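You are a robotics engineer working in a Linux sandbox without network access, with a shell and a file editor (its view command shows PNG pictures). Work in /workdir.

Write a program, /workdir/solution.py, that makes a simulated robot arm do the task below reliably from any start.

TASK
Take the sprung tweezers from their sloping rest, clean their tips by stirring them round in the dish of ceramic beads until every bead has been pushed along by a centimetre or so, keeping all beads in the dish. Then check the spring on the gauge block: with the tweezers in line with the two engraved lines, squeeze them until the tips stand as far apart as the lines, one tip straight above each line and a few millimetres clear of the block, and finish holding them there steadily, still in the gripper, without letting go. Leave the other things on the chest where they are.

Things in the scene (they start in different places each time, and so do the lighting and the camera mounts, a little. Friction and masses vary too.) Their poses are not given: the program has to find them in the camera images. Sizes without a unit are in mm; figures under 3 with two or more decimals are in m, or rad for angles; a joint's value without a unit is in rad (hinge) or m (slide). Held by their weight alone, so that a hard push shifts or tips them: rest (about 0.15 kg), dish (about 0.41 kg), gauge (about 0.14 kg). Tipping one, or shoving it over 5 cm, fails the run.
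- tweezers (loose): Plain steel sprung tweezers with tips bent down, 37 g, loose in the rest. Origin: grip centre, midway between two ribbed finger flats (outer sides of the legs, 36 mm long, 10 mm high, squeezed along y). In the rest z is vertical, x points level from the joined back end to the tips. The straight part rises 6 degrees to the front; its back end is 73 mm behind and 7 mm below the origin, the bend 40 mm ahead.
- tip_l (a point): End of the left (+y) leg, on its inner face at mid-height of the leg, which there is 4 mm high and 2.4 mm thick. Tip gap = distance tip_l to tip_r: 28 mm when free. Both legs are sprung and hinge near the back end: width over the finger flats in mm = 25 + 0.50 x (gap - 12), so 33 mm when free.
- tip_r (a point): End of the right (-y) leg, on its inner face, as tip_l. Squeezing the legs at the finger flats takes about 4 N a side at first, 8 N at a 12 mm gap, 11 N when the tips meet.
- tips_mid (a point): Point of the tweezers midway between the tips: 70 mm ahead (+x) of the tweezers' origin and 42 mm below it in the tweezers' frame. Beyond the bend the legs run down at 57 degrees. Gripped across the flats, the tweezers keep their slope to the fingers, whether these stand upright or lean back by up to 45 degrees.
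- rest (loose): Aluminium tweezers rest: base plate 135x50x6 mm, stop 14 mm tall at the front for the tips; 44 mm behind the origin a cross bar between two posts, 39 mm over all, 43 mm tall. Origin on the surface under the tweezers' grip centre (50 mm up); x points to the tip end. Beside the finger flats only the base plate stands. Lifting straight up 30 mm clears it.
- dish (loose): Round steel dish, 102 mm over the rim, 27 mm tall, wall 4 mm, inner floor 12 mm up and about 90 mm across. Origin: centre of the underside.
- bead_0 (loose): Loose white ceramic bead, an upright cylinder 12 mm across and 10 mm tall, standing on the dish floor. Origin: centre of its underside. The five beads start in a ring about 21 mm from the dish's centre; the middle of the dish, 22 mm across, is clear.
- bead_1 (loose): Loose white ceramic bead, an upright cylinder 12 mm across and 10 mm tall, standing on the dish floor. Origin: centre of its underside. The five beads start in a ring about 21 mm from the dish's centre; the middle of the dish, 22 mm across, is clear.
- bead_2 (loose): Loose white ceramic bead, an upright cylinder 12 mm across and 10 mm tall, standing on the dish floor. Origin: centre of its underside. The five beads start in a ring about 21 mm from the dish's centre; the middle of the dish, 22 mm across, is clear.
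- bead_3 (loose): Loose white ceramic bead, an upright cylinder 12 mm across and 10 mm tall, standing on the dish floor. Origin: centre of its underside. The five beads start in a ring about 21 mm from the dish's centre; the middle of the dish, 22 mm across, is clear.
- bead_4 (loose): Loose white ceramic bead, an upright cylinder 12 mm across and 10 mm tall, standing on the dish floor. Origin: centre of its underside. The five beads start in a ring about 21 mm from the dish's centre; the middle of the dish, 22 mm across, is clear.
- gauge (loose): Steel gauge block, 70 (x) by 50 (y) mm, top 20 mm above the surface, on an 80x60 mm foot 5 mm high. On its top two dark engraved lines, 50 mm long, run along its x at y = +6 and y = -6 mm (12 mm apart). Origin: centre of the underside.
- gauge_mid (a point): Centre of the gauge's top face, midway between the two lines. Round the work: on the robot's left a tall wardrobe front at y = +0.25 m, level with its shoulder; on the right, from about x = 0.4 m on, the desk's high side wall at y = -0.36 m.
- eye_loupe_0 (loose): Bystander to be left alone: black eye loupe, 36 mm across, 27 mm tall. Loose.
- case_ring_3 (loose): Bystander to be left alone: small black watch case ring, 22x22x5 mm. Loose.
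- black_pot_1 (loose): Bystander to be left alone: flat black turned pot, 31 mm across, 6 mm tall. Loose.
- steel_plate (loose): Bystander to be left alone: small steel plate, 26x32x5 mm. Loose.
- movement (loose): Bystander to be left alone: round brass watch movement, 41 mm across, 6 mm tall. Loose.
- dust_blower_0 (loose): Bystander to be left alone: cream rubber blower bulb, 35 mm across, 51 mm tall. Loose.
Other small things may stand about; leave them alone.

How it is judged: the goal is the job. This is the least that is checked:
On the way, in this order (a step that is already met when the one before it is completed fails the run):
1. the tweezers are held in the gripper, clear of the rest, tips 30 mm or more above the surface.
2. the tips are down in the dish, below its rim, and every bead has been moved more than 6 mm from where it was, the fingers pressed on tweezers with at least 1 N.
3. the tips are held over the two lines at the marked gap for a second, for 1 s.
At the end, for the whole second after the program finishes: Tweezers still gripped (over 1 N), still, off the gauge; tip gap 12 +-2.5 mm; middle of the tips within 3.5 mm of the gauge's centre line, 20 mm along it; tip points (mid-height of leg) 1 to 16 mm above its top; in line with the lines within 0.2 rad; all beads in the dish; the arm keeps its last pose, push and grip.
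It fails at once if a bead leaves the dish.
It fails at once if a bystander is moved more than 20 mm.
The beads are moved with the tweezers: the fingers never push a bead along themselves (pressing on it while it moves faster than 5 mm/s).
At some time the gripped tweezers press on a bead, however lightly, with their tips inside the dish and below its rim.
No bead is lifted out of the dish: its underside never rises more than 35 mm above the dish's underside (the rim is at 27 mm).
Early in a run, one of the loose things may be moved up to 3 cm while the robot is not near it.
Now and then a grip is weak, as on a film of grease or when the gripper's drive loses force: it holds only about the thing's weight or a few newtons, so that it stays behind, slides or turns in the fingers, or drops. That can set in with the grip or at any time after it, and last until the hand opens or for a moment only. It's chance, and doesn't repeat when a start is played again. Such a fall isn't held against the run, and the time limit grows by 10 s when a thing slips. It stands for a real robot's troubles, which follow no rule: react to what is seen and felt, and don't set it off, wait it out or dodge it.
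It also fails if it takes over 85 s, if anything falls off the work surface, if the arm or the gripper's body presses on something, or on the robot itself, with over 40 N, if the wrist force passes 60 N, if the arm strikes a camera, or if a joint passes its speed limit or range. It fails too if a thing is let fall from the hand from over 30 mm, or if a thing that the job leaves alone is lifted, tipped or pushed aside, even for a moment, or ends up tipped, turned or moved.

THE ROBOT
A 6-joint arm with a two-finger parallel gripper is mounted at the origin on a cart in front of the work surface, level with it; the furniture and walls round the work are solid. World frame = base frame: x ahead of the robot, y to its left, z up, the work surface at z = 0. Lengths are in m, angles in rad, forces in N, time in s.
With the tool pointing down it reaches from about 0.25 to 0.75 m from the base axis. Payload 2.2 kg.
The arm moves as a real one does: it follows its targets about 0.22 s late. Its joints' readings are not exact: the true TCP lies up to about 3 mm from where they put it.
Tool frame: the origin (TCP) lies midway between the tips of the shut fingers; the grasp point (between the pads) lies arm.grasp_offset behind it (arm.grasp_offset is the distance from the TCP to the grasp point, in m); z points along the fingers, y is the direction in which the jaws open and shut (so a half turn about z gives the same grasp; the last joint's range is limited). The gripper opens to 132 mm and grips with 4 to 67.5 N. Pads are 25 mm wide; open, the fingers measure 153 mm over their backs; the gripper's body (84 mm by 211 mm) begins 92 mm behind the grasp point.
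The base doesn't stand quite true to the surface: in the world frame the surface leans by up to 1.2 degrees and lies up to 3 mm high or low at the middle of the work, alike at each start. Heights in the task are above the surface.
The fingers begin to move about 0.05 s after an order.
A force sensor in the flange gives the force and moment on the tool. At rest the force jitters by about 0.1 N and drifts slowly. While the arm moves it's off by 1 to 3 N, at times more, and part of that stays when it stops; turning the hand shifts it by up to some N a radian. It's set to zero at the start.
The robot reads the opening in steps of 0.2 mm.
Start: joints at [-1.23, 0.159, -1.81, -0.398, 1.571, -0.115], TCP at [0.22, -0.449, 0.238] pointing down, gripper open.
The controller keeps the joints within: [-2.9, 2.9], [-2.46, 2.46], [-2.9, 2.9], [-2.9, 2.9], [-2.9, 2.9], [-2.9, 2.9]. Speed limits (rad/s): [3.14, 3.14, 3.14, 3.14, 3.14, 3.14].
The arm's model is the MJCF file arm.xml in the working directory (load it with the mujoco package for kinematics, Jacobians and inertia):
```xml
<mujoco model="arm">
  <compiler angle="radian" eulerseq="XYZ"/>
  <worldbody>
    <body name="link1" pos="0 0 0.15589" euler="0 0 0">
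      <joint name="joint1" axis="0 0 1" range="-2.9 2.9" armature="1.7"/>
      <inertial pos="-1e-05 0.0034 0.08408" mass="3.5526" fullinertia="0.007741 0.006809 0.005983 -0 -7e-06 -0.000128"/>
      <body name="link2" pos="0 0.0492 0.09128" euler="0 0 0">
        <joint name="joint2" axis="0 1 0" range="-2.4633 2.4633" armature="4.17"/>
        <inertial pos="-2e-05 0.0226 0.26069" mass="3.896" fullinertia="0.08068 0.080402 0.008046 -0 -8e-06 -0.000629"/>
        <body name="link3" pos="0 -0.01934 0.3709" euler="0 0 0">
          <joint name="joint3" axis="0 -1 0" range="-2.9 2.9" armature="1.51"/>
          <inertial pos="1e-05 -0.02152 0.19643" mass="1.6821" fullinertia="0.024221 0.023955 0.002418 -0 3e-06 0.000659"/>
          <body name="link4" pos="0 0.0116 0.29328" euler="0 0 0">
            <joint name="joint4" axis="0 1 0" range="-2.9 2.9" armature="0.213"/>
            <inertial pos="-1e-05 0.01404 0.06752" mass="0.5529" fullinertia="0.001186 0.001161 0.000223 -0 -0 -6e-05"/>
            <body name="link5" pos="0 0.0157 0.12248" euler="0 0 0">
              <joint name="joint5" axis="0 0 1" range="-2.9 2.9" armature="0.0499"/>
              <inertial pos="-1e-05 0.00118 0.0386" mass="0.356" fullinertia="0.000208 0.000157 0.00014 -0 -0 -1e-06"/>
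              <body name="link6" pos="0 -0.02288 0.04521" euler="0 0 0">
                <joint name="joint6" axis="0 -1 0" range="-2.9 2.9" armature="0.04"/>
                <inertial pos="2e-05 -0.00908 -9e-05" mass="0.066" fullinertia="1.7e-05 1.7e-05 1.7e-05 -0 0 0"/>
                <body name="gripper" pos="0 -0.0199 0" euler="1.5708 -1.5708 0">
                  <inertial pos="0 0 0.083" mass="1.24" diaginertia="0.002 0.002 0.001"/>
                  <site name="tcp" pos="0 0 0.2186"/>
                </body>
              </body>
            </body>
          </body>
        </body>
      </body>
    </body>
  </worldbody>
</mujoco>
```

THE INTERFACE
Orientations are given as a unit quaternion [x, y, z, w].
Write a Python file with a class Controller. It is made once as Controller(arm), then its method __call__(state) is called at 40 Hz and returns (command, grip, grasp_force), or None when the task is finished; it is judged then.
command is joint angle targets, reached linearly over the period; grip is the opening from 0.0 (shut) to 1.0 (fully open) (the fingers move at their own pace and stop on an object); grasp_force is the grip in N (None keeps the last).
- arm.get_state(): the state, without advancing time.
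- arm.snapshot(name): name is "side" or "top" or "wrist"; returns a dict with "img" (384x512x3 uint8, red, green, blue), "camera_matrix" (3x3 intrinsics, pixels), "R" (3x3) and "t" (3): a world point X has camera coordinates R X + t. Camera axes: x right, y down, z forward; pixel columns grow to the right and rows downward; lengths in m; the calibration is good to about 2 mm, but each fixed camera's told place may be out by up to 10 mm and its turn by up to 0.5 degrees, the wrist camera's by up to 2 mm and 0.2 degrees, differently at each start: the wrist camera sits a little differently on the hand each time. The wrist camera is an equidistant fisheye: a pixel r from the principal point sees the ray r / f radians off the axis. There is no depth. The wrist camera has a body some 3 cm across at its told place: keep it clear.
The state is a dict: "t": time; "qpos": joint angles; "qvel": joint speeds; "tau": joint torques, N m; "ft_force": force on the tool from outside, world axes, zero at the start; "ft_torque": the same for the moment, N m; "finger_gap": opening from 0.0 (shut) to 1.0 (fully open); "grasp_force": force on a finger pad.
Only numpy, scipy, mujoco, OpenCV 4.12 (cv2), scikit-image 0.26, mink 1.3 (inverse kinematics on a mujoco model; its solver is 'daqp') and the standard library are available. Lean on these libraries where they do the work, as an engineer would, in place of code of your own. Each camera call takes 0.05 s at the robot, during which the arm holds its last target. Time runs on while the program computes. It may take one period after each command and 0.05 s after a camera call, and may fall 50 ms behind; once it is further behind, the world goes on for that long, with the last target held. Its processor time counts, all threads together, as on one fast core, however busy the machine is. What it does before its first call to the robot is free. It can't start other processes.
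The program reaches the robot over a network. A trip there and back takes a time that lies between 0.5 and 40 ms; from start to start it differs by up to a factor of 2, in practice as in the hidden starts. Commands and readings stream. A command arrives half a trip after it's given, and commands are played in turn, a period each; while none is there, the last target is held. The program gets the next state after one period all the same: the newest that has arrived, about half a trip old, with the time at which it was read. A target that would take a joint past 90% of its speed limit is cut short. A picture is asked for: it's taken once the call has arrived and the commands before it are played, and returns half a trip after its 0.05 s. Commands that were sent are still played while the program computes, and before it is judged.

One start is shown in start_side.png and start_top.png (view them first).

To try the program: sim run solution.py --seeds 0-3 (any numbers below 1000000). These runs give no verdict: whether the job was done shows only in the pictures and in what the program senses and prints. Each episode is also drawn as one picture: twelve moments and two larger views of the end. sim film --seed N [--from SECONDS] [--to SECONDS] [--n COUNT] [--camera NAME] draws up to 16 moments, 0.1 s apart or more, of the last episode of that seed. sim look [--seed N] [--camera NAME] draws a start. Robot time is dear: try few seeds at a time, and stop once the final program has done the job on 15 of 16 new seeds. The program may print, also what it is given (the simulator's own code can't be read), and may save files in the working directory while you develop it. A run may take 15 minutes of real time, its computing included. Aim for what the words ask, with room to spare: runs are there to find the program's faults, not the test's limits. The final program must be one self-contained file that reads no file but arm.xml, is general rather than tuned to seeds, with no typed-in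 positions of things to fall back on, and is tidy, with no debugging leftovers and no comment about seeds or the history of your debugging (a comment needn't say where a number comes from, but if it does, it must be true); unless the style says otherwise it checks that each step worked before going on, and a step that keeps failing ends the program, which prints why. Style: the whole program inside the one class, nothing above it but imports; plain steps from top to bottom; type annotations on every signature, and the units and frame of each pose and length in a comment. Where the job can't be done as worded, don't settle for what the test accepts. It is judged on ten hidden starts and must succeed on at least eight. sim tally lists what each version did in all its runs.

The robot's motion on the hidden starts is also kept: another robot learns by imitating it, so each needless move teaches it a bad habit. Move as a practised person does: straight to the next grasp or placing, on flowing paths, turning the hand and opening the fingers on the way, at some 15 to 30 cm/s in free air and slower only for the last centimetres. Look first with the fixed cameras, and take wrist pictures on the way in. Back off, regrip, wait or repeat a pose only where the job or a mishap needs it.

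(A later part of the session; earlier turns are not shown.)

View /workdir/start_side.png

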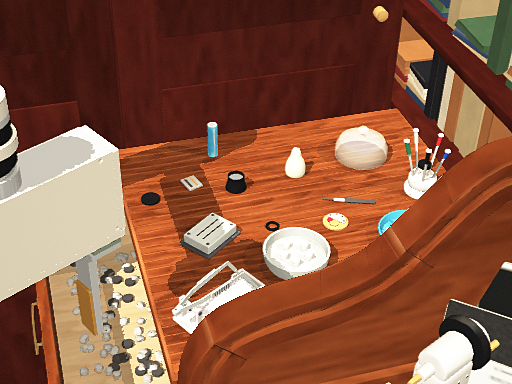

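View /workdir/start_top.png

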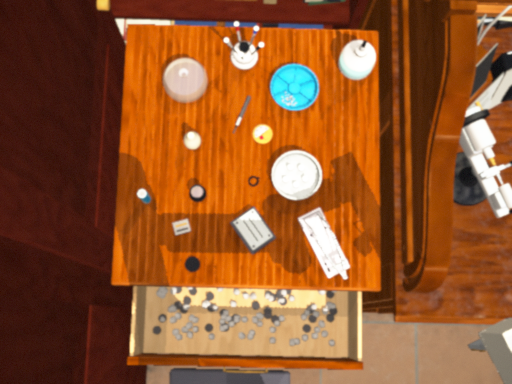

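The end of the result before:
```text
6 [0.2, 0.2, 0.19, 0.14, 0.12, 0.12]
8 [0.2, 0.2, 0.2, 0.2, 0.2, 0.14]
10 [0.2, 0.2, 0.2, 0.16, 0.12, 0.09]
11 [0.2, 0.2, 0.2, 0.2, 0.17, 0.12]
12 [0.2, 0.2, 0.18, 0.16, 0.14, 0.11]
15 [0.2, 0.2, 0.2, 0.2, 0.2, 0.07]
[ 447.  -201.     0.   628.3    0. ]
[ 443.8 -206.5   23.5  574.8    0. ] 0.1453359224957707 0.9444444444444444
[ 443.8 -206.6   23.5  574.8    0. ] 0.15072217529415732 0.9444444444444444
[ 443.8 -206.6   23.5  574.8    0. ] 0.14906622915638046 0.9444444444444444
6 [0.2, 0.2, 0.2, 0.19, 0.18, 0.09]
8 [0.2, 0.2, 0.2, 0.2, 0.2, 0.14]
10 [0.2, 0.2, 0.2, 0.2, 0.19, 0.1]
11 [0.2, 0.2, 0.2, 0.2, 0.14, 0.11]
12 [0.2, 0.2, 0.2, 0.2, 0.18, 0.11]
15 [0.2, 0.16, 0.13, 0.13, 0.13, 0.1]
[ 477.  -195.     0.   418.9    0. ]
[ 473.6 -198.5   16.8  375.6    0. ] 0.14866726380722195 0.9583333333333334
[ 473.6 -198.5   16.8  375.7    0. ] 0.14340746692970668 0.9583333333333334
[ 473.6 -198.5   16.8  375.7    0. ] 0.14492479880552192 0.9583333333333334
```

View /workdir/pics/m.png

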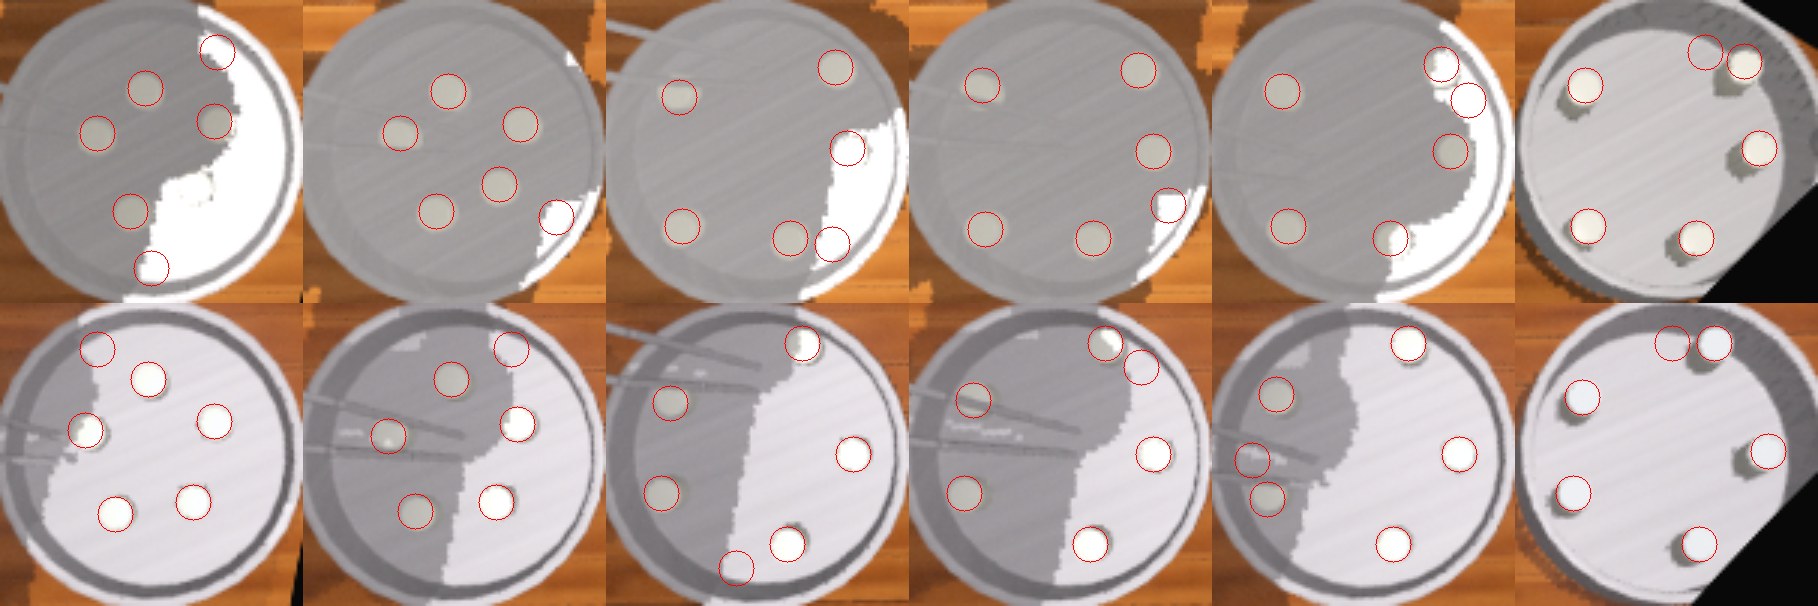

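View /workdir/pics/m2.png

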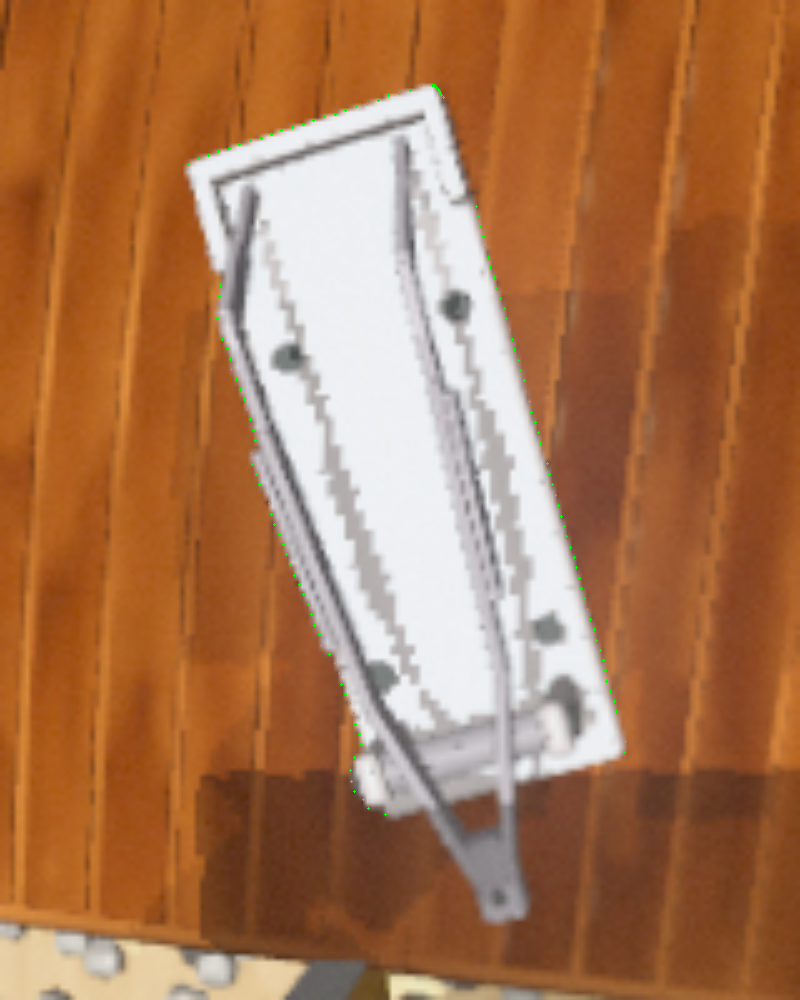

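```bash
cd /workdir; cat > solution.py <<'E'
from typing import Any, Callable, Iterator

import cv2
import mujoco
import numpy as np
from scipy.optimize import least_squares
from scipy.spatial.transform import Rotation


class Controller:
    """Takes the tweezers, stirs the beads with them and holds their tips over the gauge's lines.

    Lengths are in m, angles in rad, forces in N and times in s unless a comment says otherwise.
    A pose is [x, y, z, yaw, pitch, roll], in the world frame unless a comment says otherwise.
    The hand frame lies at the grasp point: x towards the wrist camera, y across the jaws, z up
    the fingers. It coincides with the tweezers' frame when they are gripped squarely.
    """

    Command = tuple[np.ndarray, float, float]  # joint targets (rad), opening (0 to 1), grip (N)
    Steps = Iterator[Command]
    Picture = dict[str, Any]

    PERIOD = 0.025  # s between commands
    FULL_OPENING = 0.132  # m between the pads
    CLEAR_OPENING = 0.056  # m between the pads when they straddle the free tweezers
    GRIP_LIMIT = 25.0  # N; the pads stop at the ordered opening, well short of this
    STICTION = np.array([7.8, 7.0, 7.0, 5.8, 2.0, 3.2]) / 1000  # rad of lead when a joint reverses
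    STICTION_FADE = 0.18  # s

    UP = np.array([0.0, 0.0, 1.0, 0.0, 0.0, 0.0])  # pose change per m of rise, world frame
    TIPS = np.array([0.070, 0.0, -0.042])  # m, middle of the tips, tweezers' frame
    SEAT = np.array([0.0, 0.0, 0.050, 0.0, 0.0, 0.0])  # pose of the tweezers, rest's frame
    FREE_GAP, MARKED_GAP, STIR_GAP = 0.028, 0.012, 0.005  # m between the tips
    CARRY_HEIGHT = 0.044  # m, tips above the surface between stations
    STIR_HEIGHT = 0.0175  # m, tips above the dish's underside: half way up the beads
    STIR_PITCH = 0.25  # rad nose down, so that the sloping legs don't wedge on a bead
    GAUGE_HEIGHT = 0.0265  # m, tips above the gauge's underside
    DESK_WALL_Y = -0.36  # m, world frame
    GRID = 0.003  # m per cell in the coarse search for things
    HALF_TEMPLATE = 30  # cells

    class Slip(Exception):
        """The tweezers are no longer held as they were."""

    class GiveUp(Exception):
        """A step cannot be done."""

    def __init__(self, arm: Any) -> None:
        cv2.setNumThreads(1)
        self.arm = arm
        self.model = mujoco.MjModel.from_xml_path("arm.xml")
        self.data = mujoco.MjData(self.model)
        self.random = np.random.default_rng(0)
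        self.shapes = {  # corner points, m, each in its thing's frame
            "rest": np.r_[self.box(-57.5, 77.5, 50.4, 0, 6), self.box(57.5, 77.5, 50.4, 6, 14)],
            "dish": np.r_[self.ring(51, 27), self.ring(51, 25), self.ring(47.2, 0)],
            "gauge": np.r_[self.box(-40, 40, 60, 0, 5), self.box(-35, 35, 50, 5, 20)],
        }
        self.templates = {name: self.make_templates(name) for name in self.shapes}
        self.things: dict[str, np.ndarray] = {}  # latest pose of each thing
        self.bead_starts: np.ndarray | None = None  # xy of the beads as first seen, m, world frame
        self.stirred = False

        self.state: dict[str, Any] = {}
        self.mount: dict[str, np.ndarray] = {}  # wrist camera's R and t (m) for hand-frame points
        self.goal = np.zeros(6)  # hand pose at which the strokes end
        self.ordered = np.zeros(6)  # hand pose last ordered
        self.strokes: list[list[Any]] = []  # each: time run (s), duration (s), pose change
        self.joints = np.zeros(6)  # rad, for the ordered pose
        self.direction = np.zeros(6)  # -1 to 1, the way each joint last moved
        self.faded_direction = np.zeros(6)
        self.opening = self.FULL_OPENING  # m, ordered
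        self.held = np.zeros(6)  # pose of the tweezers, hand frame
        self.watching = False  # whether every period checks the grip
        self.steps = self.job()

    def __call__(self, state: dict[str, Any]) -> Command | None:
        self.state = state
        try:
            return next(self.steps, None)
        except self.GiveUp as reason:
            print(f"Stopped at {state['t']:.1f} s: {reason}.")
            return None

    # ------------------------------------------------------------------ the job

    def job(self) -> Steps:
        self.survey()
        yield from self.reach_for_rest()
        for _ in range(5):
            try:
                yield from self.grip_and_lift()
                if not self.stirred:
                    yield from self.enter_dish()
                    yield from self.stir_beads()
                yield from self.hold_over_gauge()
                print(f"Done at {self.state['t']:.1f} s.")
                return
            except self.Slip as slip:
                print(f"At {self.state['t']:.1f} s {slip}; taking a new grip.")
                yield from self.recover()
        raise self.GiveUp("the tweezers keep slipping")

    def survey(self) -> None:
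        """Finds the rest, the dish and the gauge roughly, with the top camera."""
        self.joints = np.array(self.state["qpos"])
        self.goal = self.hand()
        wrist = self.picture("wrist")
        self.mount = {"R": wrist["R"] @ self.turn(self.goal), "t": wrist["R"] @ self.goal[:3] + wrist["t"]}
        top = self.picture("top")
        within_reach = np.array([0.5, -0.055, 0, 0, 0, 0])  # middle of what the arm reaches between the walls
        for name in self.shapes:
            self.things[name] = self.find(top, name, within_reach, 0.27, np.pi)

    def reach_for_rest(self) -> Steps:
        """Brings the open fingers round the finger flats, looking at the rest on the way in."""
        self.opening = self.CLEAR_OPENING
        self.go(self.things["rest"] + 0.12 * self.UP)
        yield from self.until(lambda: self.distance_left() < 0.07)
        for _ in range(3):
            rough = self.find(self.picture("wrist"), "rest", self.things["rest"], 0.06, 0.45)
            self.go(rough + 0.085 * self.UP, 0.7)
            yield from self.until(lambda: self.distance_left() < 0.025)
            rest = self.locate(self.picture("wrist"), "rest")
            if np.linalg.norm(rest[:2] - rough[:2]) < 0.008:
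                yield from self.lower_onto(self.compose(rest, self.SEAT))
                return
        raise self.GiveUp("the rest does not stay in one place")

    def grip_and_lift(self) -> Steps:
        self.opening = self.flats_width(self.MARKED_GAP if self.stirred else self.STIR_GAP)
        yield from self.until(lambda: self.pad_gap() < self.opening + 0.001, 0.7)
        self.held = self.compose(self.inverse(self.hand()), self.things["tweezers"])
        self.held[[1, 3, 5]] = 0.0  # the pads centre and square them
        self.watching = True
        yield from self.lift()

    def enter_dish(self) -> Steps:
        """Carries the tips to the dish and lowers them to a spot that is clear of beads."""
        self.go(self.over_dish(np.zeros(2), self.CARRY_HEIGHT))
        yield from self.until(lambda: self.tips_from("dish") < 0.085)
        self.check_hold(self.picture("wrist"))
        yield from self.until(lambda: self.tips_from("dish") < 0.030)
        picture = self.picture("wrist")
        dish = self.locate(picture, "dish")
        beads = self.find_beads(picture) - dish[:2]
        spots = np.mgrid[-0.02:0.021:0.004, -0.02:0.021:0.004].reshape(2, -1).T  # m from the dish's centre
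        room = np.linalg.norm(spots[:, None] - beads, axis=2).min(axis=1, initial=0.015)
        spot = spots[np.argmax(room - 0.1 * np.linalg.norm(spots, axis=1))]
        self.go(self.over_dish(spot, self.CARRY_HEIGHT - 0.008), 0.45)
        yield from self.until(lambda: np.linalg.norm((self.hand() - self.goal)[:2]) < 0.012)
        self.go(self.over_dish(spot, self.STIR_HEIGHT), 0.55)
        yield from self.until(lambda: self.distance_left() < 0.006)
        if self.bead_starts is None:
            self.bead_starts = self.find_beads(self.picture("wrist"))
            if len(self.bead_starts) < 3:
                raise self.GiveUp("the beads cannot be made out")

    def stir_beads(self) -> Steps:
        """Stirs in a widening spiral, again if a bead is then still seen near where one began."""
        for sense, widest in ((1, 0.024), (-1, 0.026), (1, 0.027)):  # m from the dish's centre
            self.go(self.over_dish(np.zeros(2), self.STIR_HEIGHT), 0.5)
            for time in np.arange(0.0, 4.4, self.PERIOD):
                radius = 0.016 * self.ease(time / 0.7) + (widest - 0.016) * self.ease((time - 1.1) / 1.3)
                radius *= self.ease((4.4 - time) / 0.7)
                angle = sense * 2 * np.pi * time / 1.6
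                yield self.tick(radius * np.array([np.cos(angle), np.sin(angle), 0, 0, 0, 0]))
            beads = self.find_beads(self.picture("wrist"))
            moved = np.linalg.norm(beads[:, None] - self.bead_starts, axis=2).min(axis=1)
            print(f"Beads seen: {len(beads)}, moved by at least {np.round(moved * 1000)} mm.")
            if len(beads) >= 3 and moved.min() > 0.008:
                self.stirred = True
                yield from self.lift()
                return
        raise self.GiveUp("stirring does not move every bead")

    def hold_over_gauge(self) -> Steps:
        """Sets the tips at the marked gap above the lines and keeps them there."""
        self.opening = self.flats_width(self.MARKED_GAP) - 0.0003  # the spring holds the pads a little wide
        self.go(self.over_gauge(self.CARRY_HEIGHT))
        yield from self.until(lambda: self.tips_from("dish") > 0.075 and self.tips_from("gauge") < 0.10)
        self.check_hold(self.picture("wrist"))
        yield from self.until(lambda: self.distance_left() < 0.03)
        self.locate(self.picture("wrist"), "gauge")
        self.go(self.over_gauge(self.CARRY_HEIGHT - 0.008), 0.45)
        yield from self.until(lambda: self.distance_left() < 0.015)
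        for _ in range(4):
            self.go(self.over_gauge(self.GAUGE_HEIGHT), 0.55)
            yield from self.until(lambda: not self.strokes and self.distance_left() < 0.001, 1.3)
            yield from self.wait(1.2)
            picture = self.picture("wrist")
            self.check_hold(picture)
            gauge = self.locate(picture, "gauge")
            along, across, height = self.place(self.inverse(gauge), self.tips())
            gap_error = self.tip_gap() - self.MARKED_GAP
            print(f"Tips over the gauge: {along * 1000:.1f} mm along, {across * 1000:.1f} mm across, "
                  f"{height * 1000 - 20:.1f} mm up, {self.tip_gap() * 1000:.1f} mm apart.")
            if (abs(along) < 0.008 and abs(across) < 0.0012 and abs(height - self.GAUGE_HEIGHT) < 0.002
                    and abs(gap_error) < 0.0009):
                return
            self.opening -= gap_error / 2
        raise self.GiveUp("the tips do not settle over the lines")

    # ------------------------------------------------------------------ mishaps

    def feel_grip(self) -> None:
        if self.state["grasp_force"] < 1.0:
            raise self.Slip("the fingers lost the tweezers")
        if self.pad_gap() > self.flats_width(self.MARKED_GAP) + 0.0015:
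            raise self.Slip("the grip gave way to the spring")

    def check_hold(self, picture: Picture) -> None:
        """Measures how the tweezers sit in the hand; raises Slip if they have slid or turned."""
        before = self.place(self.held, self.TIPS)
        if self.measure_hold(picture):
            shift = np.linalg.norm(self.place(self.held, self.TIPS) - before)
            raise self.Slip(f"the tips shifted {shift * 1000:.0f} mm in the hand")

    def recover(self) -> Steps:
        """Ends with the open fingers round the flats of the tweezers, wherever these are."""
        self.watching = False
        self.strokes, self.goal = [], self.ordered.copy()
        try:
            yield from self.put_back()
        except self.Slip:
            self.strokes, self.goal = [], self.ordered.copy()
            yield from self.reach_for_lost()

    def put_back(self) -> Steps:
        """Lays the tweezers in their rest and lets go; raises Slip if they are out of the hand."""
        def arrive(distance: float) -> "Controller.Steps":
            yield from self.until(lambda: self.distance_left() < distance or self.state["grasp_force"] < 0.2)
            self.things["tweezers"] = self.compose(self.hand(), self.held)
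            if self.state["grasp_force"] < 0.2 and self.pad_gap() < self.opening + 0.002:
                raise self.Slip("the fingers lost the tweezers")

        seat = self.compose(self.things["rest"], self.SEAT - [0.002, 0, 0, 0, 0, 0])
        yield from arrive(np.inf)
        self.measure_hold(self.picture("wrist"))
        if np.linalg.norm((self.hand() - seat)[:2]) > 0.015:
            self.go(self.goal + max(self.CARRY_HEIGHT - self.tips()[2], 0.0) * self.UP, 0.5)
            yield from arrive(0.012)
            self.go(self.hand_for(seat + 0.032 * self.UP))
            yield from arrive(0.03)
            self.measure_hold(self.picture("wrist"))
        self.go(self.hand_for(seat + 0.020 * self.UP), 0.5)
        yield from arrive(0.005)
        self.go(self.hand_for(seat + 0.002 * self.UP), 0.6)
        yield from arrive(0.0015)
        self.opening = self.CLEAR_OPENING
        yield from self.until(lambda: self.pad_gap() > self.opening - 0.004, 1.0)
        yield from self.lower_onto(seat)

    def reach_for_lost(self) -> Steps:
        """Looks down from two places at where the tweezers were lost and reaches for them."""
        last = self.things["tweezers"]
        above = np.r_[last[:2], 0.13, last[3], 0.0, 0.0]
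        self.go(self.goal + (above[2] - self.goal[2]) * self.UP, 0.7)
        yield from self.wait(0.45)
        self.opening = self.CLEAR_OPENING
        pictures = []
        for left in (0.06, 0.0):  # m, hand frame
            self.go(self.compose(above, np.array([-0.02, left, 0, 0, 0, 0])))
            yield from self.until(lambda: self.distance_left() < 0.002)
            pictures.append(self.picture("wrist"))
        tweezers = self.find_tweezers(pictures, np.r_[last[:2], 0.036, last[3], -0.15, 0.0])
        self.go(self.compose(tweezers, 0.04 * self.UP))
        yield from self.until(lambda: self.distance_left() < 0.012)
        yield from self.lower_onto(tweezers)

    # ------------------------------------------------------------------ hand poses

    def lower_onto(self, tweezers: np.ndarray) -> Steps:
        """Brings the grasp point to the tweezers' grip centre, unless the fingers strike something."""
        self.things["tweezers"] = tweezers
        force = np.array(self.state["ft_force"])

        def struck() -> bool:
            return bool(self.state["ft_force"][2] - force[2] > 10.0)

        self.go(tweezers, 0.65)
        yield from self.until(lambda: struck() or (not self.strokes and self.distance_left() < 0.002))
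        if struck():
            self.strokes, self.goal = [], self.hand() + 0.003 * self.UP
            yield from self.wait(0.3)
            if np.linalg.norm(self.goal[:3] - tweezers[:3]) > 0.010:
                raise self.GiveUp("something keeps the fingers from the finger flats")

    def lift(self) -> Steps:
        """Starts straight up to carrying height and returns once the next move may blend in."""
        self.go(self.goal + max(self.CARRY_HEIGHT + 0.003 - self.tips()[2], 0.015) * self.UP, 0.55)
        yield from self.wait(0.3)

    def hand_for(self, tweezers: np.ndarray) -> np.ndarray:
        """The hand pose that gives the held tweezers a pose."""
        return self.compose(tweezers, self.inverse(self.held))

    def hand_for_tips(self, tips: np.ndarray, yaw: float, pitch: float) -> np.ndarray:
        """The hand pose that puts the middle of the tips at a point (m, world frame)."""
        tweezers = np.array([0.0, 0.0, 0.0, yaw, pitch, 0.0])
        tweezers[:3] = tips - self.place(tweezers, self.TIPS)
        return self.hand_for(tweezers)

    def over_dish(self, offset: np.ndarray, height: float) -> np.ndarray:
        """Hand pose with the tips at an xy offset and height (m, world axes) from the dish's origin."""
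        dish = self.things["dish"]
        yaw = (self.things["rest"][3] + self.things["gauge"][3]) / 2
        # Turn right until the back right corner of the gripper's body clears the desk while stirring.
        while yaw > -0.3 and dish[1] - 0.076 * np.sin(yaw) - 0.106 * np.cos(yaw) < self.DESK_WALL_Y + 0.055:
            yaw -= 0.02
        return self.hand_for_tips(dish[:3] + np.r_[offset, height], yaw, self.STIR_PITCH)

    def over_gauge(self, height: float) -> np.ndarray:
        """Hand pose with the tips in line with the lines, at a height (m) above the gauge's origin."""
        gauge = self.things["gauge"]
        return self.hand_for_tips(gauge[:3] + [0.0, 0.0, height], gauge[3], 0.0)

    # ------------------------------------------------------------------ motion

    def go(self, pose: np.ndarray, duration: float | None = None) -> None:
        """Starts a smooth stroke of the hand to a pose; strokes that overlap add up and so blend."""
        change = pose - self.goal
        if duration is None:
            duration = 0.55 + max(np.linalg.norm(change[:3]) / 0.27, np.abs(change[3:]).max() / 1.4)
        self.strokes.append([0.0, duration, change])
        self.goal = pose.copy()

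    def tick(self, offset: np.ndarray | float = 0.0) -> Command:
        """The next command along the strokes, with an offset added to the hand pose."""
        if self.watching:
            self.things["tweezers"] = self.compose(self.hand(), self.held)
            self.feel_grip()
        self.ordered = self.goal + offset
        for stroke in self.strokes:
            stroke[0] += self.PERIOD
            self.ordered -= stroke[2] * (1 - self.ease(stroke[0] / stroke[1]))
        self.strokes = [stroke for stroke in self.strokes if stroke[0] < stroke[1]]
        joints = self.solve_joints(self.ordered)
        # A joint sticks for a moment when it reverses; a fading lead carries it through.
        self.direction = np.clip(self.direction + (joints - self.joints) / 0.0005, -1, 1)
        self.faded_direction += (self.direction - self.faded_direction) * self.PERIOD / self.STICTION_FADE
        self.joints = joints
        lead = self.STICTION * (self.direction - self.faded_direction)
        return joints + lead, self.opening / self.FULL_OPENING, self.GRIP_LIMIT

    def until(self, done: Callable[[], bool], limit: float = 3.0) -> Steps:
        for _ in range(round(limit / self.PERIOD)):
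            if done():
                return
            yield self.tick()

    def wait(self, duration: float) -> Steps:
        yield from self.until(lambda: False, duration)

    @staticmethod
    def ease(share: float) -> float:
        """Minimum-jerk progress, 0 to 1, at a share of the time."""
        share = min(max(share, 0.0), 1.0)
        return share**3 * (10 - 15 * share + 6 * share**2)

    def hand_frame(self, joints: np.ndarray) -> tuple[np.ndarray, np.ndarray]:
        """Origin (m) and axes of the hand frame, in the world frame."""
        self.data.qpos[:] = joints
        mujoco.mj_kinematics(self.model, self.data)
        axes = self.data.site_xmat[0].reshape(3, 3) * [1, -1, -1]
        return self.data.site_xpos[0] + axes[:, 2] * self.arm.grasp_offset, axes

    def solve_joints(self, pose: np.ndarray) -> np.ndarray:
        """Joint angles for a hand pose near the one last ordered."""
        joints, wanted, jacobian = self.joints.copy(), self.turn(pose), np.zeros((6, 6))
        for _ in range(3):
            origin, axes = self.hand_frame(joints)
            mujoco.mj_comPos(self.model, self.data)
            mujoco.mj_jac(self.model, self.data, jacobian[:3], jacobian[3:], origin, self.model.site_bodyid[0])
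            error = np.r_[pose[:3] - origin, Rotation.from_matrix(wanted @ axes.T).as_rotvec()]
            joints += np.linalg.solve(jacobian, error)
        if np.abs(joints - self.joints).max() > 0.065 or (np.abs(joints) > self.model.jnt_range[:, 1] - 0.02).any():
            raise self.GiveUp("the next pose is out of the arm's reach")
        return joints

    # ------------------------------------------------------------------ readings

    def hand(self) -> np.ndarray:
        return self.as_pose(*self.hand_frame(self.state["qpos"]))

    def tips(self) -> np.ndarray:
        """Middle of the held tweezers' tips, m, world frame."""
        return self.place(self.hand(), self.place(self.held, self.TIPS))

    def tips_from(self, name: str) -> float:
        """Level distance (m) from the tips to a thing's origin."""
        return float(np.linalg.norm(self.tips()[:2] - self.things[name][:2]))

    def distance_left(self) -> float:
        return float(np.linalg.norm(self.hand()[:3] - self.goal[:3]))

    def pad_gap(self) -> float:
        return self.state["finger_gap"] * self.FULL_OPENING

    def tip_gap(self) -> float:
        return min(self.MARKED_GAP + 2 * (self.pad_gap() - self.flats_width(self.MARKED_GAP)), self.FREE_GAP)

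    @staticmethod
    def flats_width(tip_gap: float) -> float:
        return 0.025 + 0.5 * (tip_gap - 0.012)

    # ------------------------------------------------------------------ seeing the rest, dish, gauge and beads

    def picture(self, camera: str) -> Picture:
        return dict(self.arm.snapshot(camera), fisheye=camera == "wrist")

    @staticmethod
    def project(picture: Picture, points: np.ndarray) -> np.ndarray:
        """Pixels of points (m) given in the frame that the picture's R and t refer to."""
        seen, matrix = points @ picture["R"].T + picture["t"], picture["camera_matrix"]
        if picture["fisheye"]:
            off_axis = np.hypot(seen[..., 0], seen[..., 1]) + 1e-12
            scale = np.arctan2(off_axis, seen[..., 2]) / off_axis
        else:
            scale = 1 / seen[..., 2]
        return seen[..., :2] * scale[..., None] * matrix[0, 0] + matrix[:2, 2]

    @staticmethod
    def sample(image: np.ndarray, pixels: np.ndarray) -> np.ndarray:
        return cv2.remap(image, pixels.astype(np.float32), None, cv2.INTER_LINEAR).astype(np.float32)

    def plan_view(self, picture: Picture, centre: np.ndarray, steps: np.ndarray) -> tuple[np.ndarray, np.ndarray]:
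        """Points (m, world frame) and colours of a level square grid, at steps (m) from its centre."""
        x, y = np.meshgrid(steps, steps)
        points = centre + np.stack([x, y, np.zeros_like(x)], axis=-1)
        return points, self.sample(picture["img"], self.project(picture, points))

    def make_templates(self, name: str) -> list[tuple[float, np.ndarray]]:
        """For each yaw, weights that reward grey just inside a thing's outline and none just outside."""
        steps = np.arange(-self.HALF_TEMPLATE, self.HALF_TEMPLATE + 1) * self.GRID
        u, v = np.meshgrid(steps, steps)
        low, high = self.shapes[name].min(axis=0), self.shapes[name].max(axis=0)
        templates = []
        for yaw in [0.0] if name == "dish" else np.radians(np.arange(-90, 90, 6)):
            x, y = u * np.cos(yaw) + v * np.sin(yaw), v * np.cos(yaw) - u * np.sin(yaw)
            if name == "dish":
                beyond = np.hypot(x, y) - high[0]
            else:
                beyond = np.max([low[0] - x, x - high[0], np.abs(y) - high[1]], axis=0)
            inside, outside = (beyond < 0) & (beyond > -0.01), (beyond > 0) & (beyond < 0.01)
            templates.append((yaw, (inside / inside.sum() - outside / outside.sum()).astype(np.float32)))
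        return templates

    def find(self, picture: Picture, name: str, guess: np.ndarray, reach: float, swing: float) -> np.ndarray:
        """Rough pose of a metal thing on the wood, within reach (m) and swing (rad) of a guess."""
        cells = round(reach / self.GRID) + self.HALF_TEMPLATE
        centre = np.r_[guess[:2], 0.025 if name == "dish" else 0.008]  # at the height of the outline
        points, colour = self.plan_view(picture, centre, np.arange(-cells, cells + 1) * self.GRID)
        red, blue = colour[..., 0], colour[..., 2]
        grey = ((blue > 0.72 * red) & (red > 0.7 * blue) & (red > 35)).astype(np.float32)
        best, pose = 0.0, guess
        for yaw, template in self.templates[name]:
            if abs(yaw - guess[3]) <= swing:
                _, score, _, (column, row) = cv2.minMaxLoc(cv2.matchTemplate(grey, template, cv2.TM_CCORR))
                if score > best:
                    x, y, _ = points[row + self.HALF_TEMPLATE, column + self.HALF_TEMPLATE]
                    best, pose = score, np.array([x, y, 0.0, yaw, 0.0, 0.0])
        if best < 0.4:
            raise self.GiveUp(f"the {name} is not to be seen")
        return pose

    def locate(self, picture: Picture, name: str) -> np.ndarray:
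        """Finds a thing in a wrist picture and fits its pose, height included, to its outline."""
        pose = self.find(picture, name, self.things[name], 0.06, 0.45)
        for reach in (8, 4, 3):  # pixels
            points, normals, edges = self.outline_edges(picture, name, pose, reach)
            start = pose[:4]

            def misfit(trial: np.ndarray) -> np.ndarray:
                pixels = self.project(picture, self.place(np.r_[trial, 0, 0], points))
                return np.r_[((pixels - edges) * normals).sum(axis=1), (trial - start) * [1, 1, 20, 1]]

            fit = least_squares(misfit, start, loss="cauchy", f_scale=reach / 6, x_scale=[1, 1, 1, 10], max_nfev=6)
            pose = np.r_[fit.x, 0, 0]
        if (np.abs(fit.fun) < 1).sum() < 50 or abs(pose[2]) > 0.015:
            raise self.GiveUp(f"the outline of the {name} does not fit the picture")
        self.things[name] = pose
        return pose

    def outline_edges(self, picture: Picture, name: str, pose: np.ndarray, reach: int) -> tuple[np.ndarray, ...]:
        """Outline points (m, thing's frame), their normals in the picture, and the edge pixels found on these."""
        corners = self.shapes[name]
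        seen = self.place(pose, corners) @ picture["R"].T + picture["t"]
        hull = cv2.convexHull((seen[:, :2] / seen[:, 2:]).astype(np.float32), returnPoints=False).ravel()
        loop = corners[np.r_[hull, hull[0]]]
        length = np.r_[0, np.cumsum(np.linalg.norm(np.diff(loop, axis=0), axis=1))]
        along = np.arange(0.001, length[-1] - 0.001, 0.002) + [[0.0], [1e-4]]
        pairs = np.stack([np.interp(along, length, axis) for axis in loop.T], axis=-1)
        if name == "rest":  # use the plate's sides and the stop's front; the cross bar hides the back
            x, z = pairs[0, :, 0], pairs[0, :, 2]
            side = (x > -0.050) & (x < 0.055)
            pairs[:, side, 2] = np.where(z[side] > 0.003, 0.006, 0.0)
            pairs = pairs[:, side | (x > 0.0774)]
        pixels, ahead = self.project(picture, self.place(pose, pairs))
        normals = self.normals(ahead - pixels, pixels - pixels.mean(axis=0))

        # Going outwards, grey metal turns to red wood, in light and in shadow alike.
        steps = np.arange(-reach - 2, reach + 2.1, 0.5)
        colour = self.sample(picture["img"], pixels[:, None] + steps[:, None] * normals[:, None])
        redness = colour[..., 0] - colour[..., 2]
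        share = redness / (colour[..., 0] + 5)
        rise = (np.clip((share[:, 6:] - 0.3) * 5, 0, 1) * np.clip((0.35 - share[:, :-6]) * 5, 0, 1)
                * (share[:, 5:-1] - share[:, 1:-5]))
        nearest = (rise * (1 - 0.3 * np.abs(steps[3:-3]) / reach)).argmax(axis=1) + 3
        window = np.clip(nearest[:, None] + np.arange(-4, 5), 0, len(steps) - 1)
        weight = np.maximum(np.diff(np.take_along_axis(redness, window, axis=1)), 0) ** 2
        offset = (weight * (steps[window[:, 1:]] - 0.25)).sum(axis=1) / (weight.sum(axis=1) + 1e-9)
        found = rise.max(axis=1) > 0.15
        return pairs[0, found], normals[found], (pixels + offset[:, None] * normals)[found]

    @staticmethod
    def normals(tangents: np.ndarray, outwards: np.ndarray) -> np.ndarray:
        """Unit normals to tangents in a picture, each on its outward side."""
        normals = tangents[:, ::-1] * [1, -1] / (np.linalg.norm(tangents, axis=1, keepdims=True) + 1e-12)
        return normals * np.sign((normals * outwards).sum(axis=1, keepdims=True))

    def find_beads(self, picture: Picture) -> np.ndarray:
        """xy (m, world frame) of the beads that show as discs brighter and yellower than the dish."""
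        centre = self.things["dish"][:3] + [0.0, 0.0, 0.022]  # level with the beads' tops
        points, colour = self.plan_view(picture, centre, np.arange(-50, 51) / 1000)
        green, blue = np.log(colour[..., 1] + 8), np.log(colour[..., 2] + 8)
        look = cv2.GaussianBlur(green + 3 * (green - blue), (0, 0), 0.8)
        cells = np.stack(np.meshgrid(np.arange(101), np.arange(101)), axis=-1)
        spokes = [np.array([np.cos(angle), np.sin(angle)]) for angle in np.arange(16) * np.pi / 8]
        contrast = [self.sample(look, cells + 4 * spoke) - self.sample(look, cells + 7.5 * spoke) for spoke in spokes]
        score = np.sort(np.clip(contrast, -0.1, 0.2), axis=0)[:8].mean(axis=0)
        score[np.linalg.norm(points - centre, axis=-1) > 0.041] = 0
        beads = []
        while len(beads) < 5 and score.max() > 0.08:
            bead = points[np.unravel_index(score.argmax(), score.shape)]
            beads.append(bead[:2])
            score[np.linalg.norm(points - bead, axis=-1) < 0.010] = 0
        return np.reshape(beads, (-1, 2))

    # ------------------------------------------------------------------ seeing the tweezers

    def tweezers_edges(self, tip_gap: float, back: float) -> np.ndarray:
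        """Edge samples of the legs ahead of x = back (m) at a tip gap.

        Each is five vectors (m, tweezers' frame): a point inside the leg, the edge's direction, its
        outward direction, and half the leg's thickness and height there. Ends are listed several
        times over, as they alone fix the lengthwise position.
        """
        forward, left, none = np.array([1.0, 0, 0]), np.array([0, 1.0, 0]), np.zeros(3)
        squeeze = (self.FREE_GAP - tip_gap) * 1000 / 2

        def middle(x: float, side: int) -> np.ndarray:  # mm, tweezers' frame
            y = np.interp(x, [-73, -66, -28, 40, 70], [2.4, 2.7, 11.85, 15.2, 15.3]) - squeeze * (x + 70) / 140
            return np.array([x, side * y, np.interp(x, [-73, 40, 70], [-7.3, 4.2, -42])])

        edges = []
        for side in (1, -1):
            for x in np.r_[-70:40:4.0, 41:70:3.0]:
                point, run = middle(x, side), middle(x + 1, side) - middle(x, side)
                height = np.cross(run, left) / np.linalg.norm(run) * np.interp(x, [40, 70], [3.5, 2])
                on_flat = abs(x) < 18
                edges.append([point + on_flat * 1.8 * side * left, run, side * left, 1.4 * left,
                              height * (1.4 if on_flat else 1)])
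                if x > -54:
                    edges.append([point, run, -side * left, 1.4 * left, height])
            edges += [[middle(70, side), left, forward, none, [1.7, 0, 1.1]]] * 8
            edges += [[middle(-73, side), left, -forward, none, [-0.4, 0, 3.5]]] * 4
            for end in (1, -1):
                edges += [[middle(18 * end, side) + 2.3 * side * left, left, end * forward, none, [-0.5, 0, 5]]] * 6
        edges = np.array(edges) / 1000
        return edges[edges[:, 0, 0] > back]

    def rate_tweezers(self, picture: Picture, edges: np.ndarray, poses: np.ndarray, span: float) -> np.ndarray:
        """How well (up to 1) each of some similar poses puts the edges on the picture's, span pixels either side."""
        if "cues" not in picture:
            colour = picture["img"].astype(np.float32) + 8
            picture["cues"] = cv2.merge([colour[..., 2] / colour[..., 1], np.log(colour[..., 1])])
        typical = poses.mean(axis=0)
        points = self.place(typical, edges[:, 0])
        vectors = edges[:, 1:].transpose(1, 0, 2) @ self.turn(typical).T
        run, outwards, thickness, height = self.project(picture, points + vectors) - self.project(picture, points)
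        normals = self.normals(run, outwards)
        width = np.abs((normals * thickness).sum(axis=1)) + np.abs((normals * height).sum(axis=1))
        pixels = self.project(picture, edges[:, 0] @ self.turn(poses).transpose(0, 2, 1) + poses[:, None, :3])
        inside = self.sample(picture["cues"], pixels + normals * (width[:, None] - span))
        outside = self.sample(picture["cues"], pixels + normals * (width[:, None] + span))
        # The legs are bluer than wood, pads and rest, and darker than the other metal things.
        bluer, darker = inside[..., 0] - outside[..., 0], outside[..., 1] - inside[..., 1]
        both_grey = (inside[..., 0] > 0.85) & (outside[..., 0] > 0.85)
        return (0.35 * np.clip(bluer / 0.06, -1, 1) + 0.65 * np.clip(bluer / 0.6, -1, 1)
                + np.clip(darker, 0, 0.4) * both_grey).mean(axis=1)

    def fit_tweezers(self, pictures: list[Picture], edges: np.ndarray, pose: np.ndarray, spread: list[float],
                     count: int, rounds: int) -> tuple[np.ndarray, float]:
        """The best rated pose near a given one, and its rating, by the cross-entropy method."""
        covariance = np.diag(np.square(spread))
        for done in range(rounds):
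            poses = self.random.multivariate_normal(pose, covariance, count, method="eigh")
            rating = np.mean([self.rate_tweezers(p, edges, poses, 1.6 if done < 2 else 1.0) for p in pictures], axis=0)
            best = poses[np.argsort(-rating)[:count // 8]]
            covariance = 0.25 * covariance + 0.6 * (best - pose).T @ (best - pose) / len(best)
            pose = best.mean(axis=0)
        return pose, float(np.mean([self.rate_tweezers(p, edges, pose[None], 1.0) for p in pictures]))

    def measure_hold(self, picture: Picture) -> bool:
        """Updates the tweezers' pose in the hand from a wrist picture; says whether they have slid or turned."""
        view = [dict(picture, **self.mount)]
        edges = self.tweezers_edges(self.tip_gap(), -0.043)  # the gripper's body hides the back end
        self.held, kept = self.fit_tweezers(view, edges, self.held, [0, 0.0015, 0, 0.01, 0, 0], 64, 5)
        other, rating = self.fit_tweezers(view, edges, self.held, [0.004, 0, 0.004, 0, 0.12, 0], 200, 9)
        shift = np.linalg.norm(self.place(other, self.TIPS) - self.place(self.held, self.TIPS))
        slipped = bool(rating > kept + 0.06 and shift > 0.004)
        if slipped:
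            self.held = other
        return slipped

    def find_tweezers(self, pictures: list[Picture], guess: np.ndarray) -> np.ndarray:
        """Pose of the free tweezers, standing on their tips and back end somewhere near a guess."""
        edges = self.tweezers_edges(self.FREE_GAP, -np.inf)
        poses = guess + self.random.normal(size=(24000, 6)) * [0.018, 0.018, 0.009, 0.2, 0.12, 0.1]
        poses = poses[np.argsort(poses[:, 3])]
        rating = np.concatenate([self.rate_tweezers(pictures[-1], edges[::3], similar, 1.6)
                                 for similar in np.split(poses, 24)])
        fits = [self.fit_tweezers(pictures, edges, pose, [0.004, 0.004, 0.008, 0.03, 0.1, 0.12], 160, 10)
                for pose in poses[np.argsort(-rating)[:8]]]
        pose = max(fits, key=lambda fit: fit[1])[0]
        pose, rating = self.fit_tweezers(pictures, edges, pose, [0.002, 0.002, 0.003, 0.01, 0.04, 0.06], 300, 12)
        if rating < 0.2 or abs(pose[5]) > 0.5:
            raise self.GiveUp("the tweezers are not to be seen standing where their flats can be gripped")
        return pose

    # ------------------------------------------------------------------ geometry

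    @staticmethod
    def box(back: float, front: float, width: float, bottom: float, top: float) -> np.ndarray:
        """Corners (m) of a box centred on y = 0, from sizes in mm."""
        return np.array([[x, y, z] for x in (back, front) for y in (-width / 2, width / 2)
                         for z in (bottom, top)]) / 1000

    @staticmethod
    def ring(radius: float, height: float) -> np.ndarray:
        """Points (m) of a level circle about the z axis, from sizes in mm."""
        angles = np.linspace(0, 2 * np.pi, 48, endpoint=False)
        return np.c_[radius * np.cos(angles), radius * np.sin(angles), np.full(48, height)] / 1000

    @staticmethod
    def turn(pose: np.ndarray) -> np.ndarray:
        return Rotation.from_euler("ZYX", pose[..., 3:]).as_matrix()

    @staticmethod
    def as_pose(origin: np.ndarray, axes: np.ndarray) -> np.ndarray:
        return np.r_[origin, Rotation.from_matrix(axes).as_euler("ZYX")]

    def place(self, pose: np.ndarray, points: np.ndarray) -> np.ndarray:
        """Points (m) of a pose's own frame, in the frame in which the pose is given."""
        return points @ self.turn(pose).T + pose[:3]

    def compose(self, outer: np.ndarray, inner: np.ndarray) -> np.ndarray:
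        return self.as_pose(self.place(outer, inner[:3]), self.turn(outer) @ self.turn(inner))

    def inverse(self, pose: np.ndarray) -> np.ndarray:
        axes = self.turn(pose).T
        return self.as_pose(-axes @ pose[:3], axes)
E
cat > dev/run.py <<'E'
import sys,pickle,time,numpy as np,traceback
sys.path.insert(0,'/workdir')
import solution
np.set_printoptions(precision=1,suppress=True,linewidth=170)
class Controller(solution.Controller):
    def __init__(s,arm):
        s.log=[];s.pics=[];super().__init__(arm)
    def picture(s,n):
        c=super().picture(n);s.pics.append(dict(c,name=n,state=s.state,things=dict(s.things),held=s.held.copy(),mount=s.mount,who=sys._getframe(1).f_code.co_name));return c
    def locate(s,p,n):
        r=super().locate(p,n);print(f"{s.state['t']:.2f}",n,r[:4]*1000);return r
    def measure_hold(s,p):
        s.fits=[];r=super().measure_hold(p);print(f"{s.state['t']:.2f} hold",*[f"{s.place(a,s.TIPS)*1000} {a[[0,2,4]]*1000} {b:.2f} |" for a,b in s.fits],r,round(s.state['grasp_force'],2));return r
    def fit_tweezers(s,*a):
        r=super().fit_tweezers(*a);s.__dict__.setdefault('fits',[]).append(r);return r
    def find_tweezers(s,*a):
        s.fits=[]
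        try: return super().find_tweezers(*a)
        finally: print('found',s.fits[-1][0]*1000,[round(f[1],2) for f in s.fits])
    def __call__(s,st):
        try: r=super().__call__(st)
        except Exception: print(traceback.format_exc());r=None
        if r is None:
            f=f'/workdir/data/r_{time.time_ns()//1000000%10**8}_{len(s.log)}.pkl';pickle.dump((s.log,s.pics),open(f,'wb'));print(f)
        else: s.log.append((st,r,s.hand(),s.tips()))
        return r
E
sim run dev/run.py --seeds 10-13
```

```text
seed 10: ran (24.98 s)
  peaks (forces smoothed over 0.04 s; joint_speed as a share of its limit): {'wrist_N': 11.58, 'joint_speed': 0.37}
  printed:
    2.30 rest [ 476.5 -201.6   -0.7  399.2]
    4.45 hold [ 68.5  -0.4 -42.3] [-1.5 -0.3  0.5] 0.34 | [ 67.8  -0.4 -27.5] [  -7.7    3.7 -149.4] 0.45 | True 10.76
    At 4.5 s the tips shifted 15 mm in the hand; taking a new grip.
    4.45 hold [ 67.8  -0.7 -27.5] [  -7.7    3.7 -149.4] 0.40 | [ 67.3  -0.7 -38.9] [-1.5  5.  28.2] 0.45 | False 10.76
    10.49 hold [ 70.    0.8 -41.7] [ 0.   0.2 -0.8] 0.29 | [ 74.6   0.8 -39.9] [5.  2.6 8.1] 0.41 | True 12.5
    At 10.5 s the tips shifted 5 mm in the hand; taking a new grip.
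    10.49 hold [ 74.6   0.4 -39.9] [5.  2.6 8.1] 0.43 | [ 74.4   0.4 -39.1] [ 5.6  4.7 26.3] 0.43 | False 12.5
    14.08 hold [ 69.9  -0.6 -42.1] [-0.1 -0.   0.3] 0.40 | [ 70.3  -0.6 -39.8] [ 0.   1.8 -5.5] 0.43 | False 11.28
    14.50 dish [ 622.4 -139.4   -1.    10.9]
    Beads seen: 5, moved by at least [17. 18. 14. 14. 18.] mm.
    20.91 hold [ 69.9  -0.5 -42.1] [-0.1 -0.   0.3] 0.58 | [ 75.   -0.5 -32.8] [  1.9   3.7 -77. ] 0.62 | False 7.91
    21.16 gauge [505.8 -83.3  -2.1 539.3]
    23.60 hold [ 69.9  -0.6 -42.1] [-0.1 -0.   0.3] 0.50 | [ 76.5  -0.6 -29.1] [   1.8    3.9 -124.5] 0.55 | False 7.91
    23.60 gauge [506.1 -83.3  -2.4 541. ]
    Tips over the gauge: -0.2 mm along, 0.1 mm across, 6.8 mm up, 11.7 mm apart.
    Done at 23.6 s.
    /workdir/data/r_21783160_905.pkl
seed 11: ran (23.02 s)
  peaks (forces smoothed over 0.04 s; joint_speed as a share of its limit): {'wrist_N': 4.4, 'joint_speed': 0.22}
  printed:
    2.31 rest [ 447.8 -196.7   -1.7  350. ]
    4.62 hold [ 69.7  -4.1 -42.5] [-0.2 -0.5  0.8] 0.71 | [ 68.8  -4.  -41.3] [-0.2  2.3 23.5] 0.84 | False 10.86
    4.95 dish [485.1 -41.3   0.5  16. ]
    Beads seen: 5, moved by at least [16. 10. 17. 19. 19.] mm.
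    11.46 hold [ 69.7  -3.5 -42.5] [-0.2 -0.5  0.8] 0.64 | [ 69.   -3.5 -41.9] [-0.8  0.4  4.3] 0.70 | False 8.04
    11.82 gauge [ 640.2 -126.9    0.1  593.1]
    14.22 hold [ 69.7  -3.8 -42.5] [-0.2 -0.5  0.8] 0.45 | [ 74.2  -3.8 -32.1] [  0.8   3.7 -87. ] 0.52 | True 8.04
    At 14.2 s the tips shifted 11 mm in the hand; taking a new grip.
    14.22 hold [ 74.2  -3.3 -32.1] [  0.8   3.7 -87. ] 0.52 | [ 75.   -3.3 -30.3] [   0.9    4.1 -105.5] 0.53 | False 8.04
    15.37 hold [ 74.2  -3.8 -32.1] [  0.8   3.7 -87. ] 0.23 | [ 69.1  -3.7 -39.4] [-0.6  3.1  7.5] 0.36 | True 8.04
    18.98 hold [ 70.   -2.3 -42.2] [ 0.  -0.2  0.6] 0.48 | [ 69.7  -2.3 -40.2] [ 0.4  2.9 15.6] 0.50 | False 7.88
    19.41 gauge [ 640.4 -125.6   -0.3  593.6]
    21.62 hold [ 70.   -1.7 -42.2] [ 0.  -0.2  0.6] 0.47 | [ 75.   -1.7 -31.1] [  1.4   4.1 -94.4] 0.50 | False 7.88
    21.62 gauge [ 639.1 -125.9   -0.9  590.9]
    Tips over the gauge: 1.3 mm along, 0.1 mm across, 7.2 mm up, 11.7 mm apart.
    Done at 21.6 s.
    /workdir/data/r_21786021_815.pkl
seed 12: ran (20.08 s)
  peaks (forces smoothed over 0.04 s; joint_speed as a share of its limit): {'wrist_N': 1.64, 'joint_speed': 0.39}
  printed:
    2.38 rest [ 453.5 -183.5    1.2  408.6]
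    4.67 hold [ 69.8  -2.2 -42.5] [-0.1 -0.4  0.7] 0.61 | [ 68.9  -2.1 -44.1] [ 2.2  2.8 72.4] 0.64 | False 10.74
    5.00 dish [ 646.  -142.7    1.3    8. ]
    Beads seen: 5, moved by at least [22. 15. 16.  4. 20.] mm.
    Beads seen: 5, moved by at least [22. 17. 15. 19. 21.] mm.
    15.99 hold [ 69.8  -1.8 -42.5] [-0.1 -0.4  0.7] 0.60 | [ 69.3  -1.8 -42.7] [-0.1  0.2 13.4] 0.63 | False 7.74
    16.35 gauge [482.  -51.   -0.5 600. ]
    18.68 hold [ 69.8  -1.6 -42.5] [-0.1 -0.4  0.7] 0.47 | [ 76.   -1.6 -28.9] [   1.6    4.7 -116.5] 0.47 | False 7.74
    18.68 gauge [482.  -51.4  -0.7 600.1]
    Tips over the gauge: 0.2 mm along, 0.4 mm across, 6.7 mm up, 11.7 mm apart.
    Done at 18.7 s.
    /workdir/data/r_21778741_711.pkl
seed 13: ran (15.59 s)
  peaks (forces smoothed over 0.04 s; joint_speed as a share of its limit): {'wrist_N': 1.81, 'joint_speed': 0.39}
  printed:
    2.42 rest [ 475.3 -187.4   -0.2  442.3]
    4.60 hold [ 69.8  -4.5 -42.6] [-0.2 -0.5  0.7] 0.38 | [ 68.8  -4.5 -40.3] [ 0.3  4.1 34.6] 0.45 | False 10.35
    4.96 dish [ 647.1 -140.1    1.2    8.8]
    Beads seen: 4, moved by at least [17. 18. 22. 13.] mm.
    11.38 hold [ 69.8  -3.9 -42.6] [-0.2 -0.5  0.7] 0.54 | [ 69.   -3.9 -42.7] [ 0.   0.9 22.8] 0.57 | False 7.88
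    11.73 gauge [478.3 -67.1  -1.1 680.5]
    14.21 hold [ 69.8  -3.9 -42.6] [-0.2 -0.5  0.7] 0.41 | [ 74.4  -4.  -31.9] [  1.4   4.8 -74.4] 0.42 | False 7.88
    14.21 gauge [478.6 -67.3  -0.7 681.5]
    Tips over the gauge: -0.1 mm along, 0.3 mm across, 6.1 mm up, 11.7 mm apart.
    Done at 14.2 s.
    /workdir/data/r_21777389_537.pkl
seed 10 drawn, picture: /workdir/pics/film_13_10.png
seed 11 drawn, picture: /workdir/pics/film_13_11.png
seed 12 drawn, picture: /workdir/pics/film_13_12.png
seed 13 drawn, picture: /workdir/pics/film_13_13.png
4 run
```

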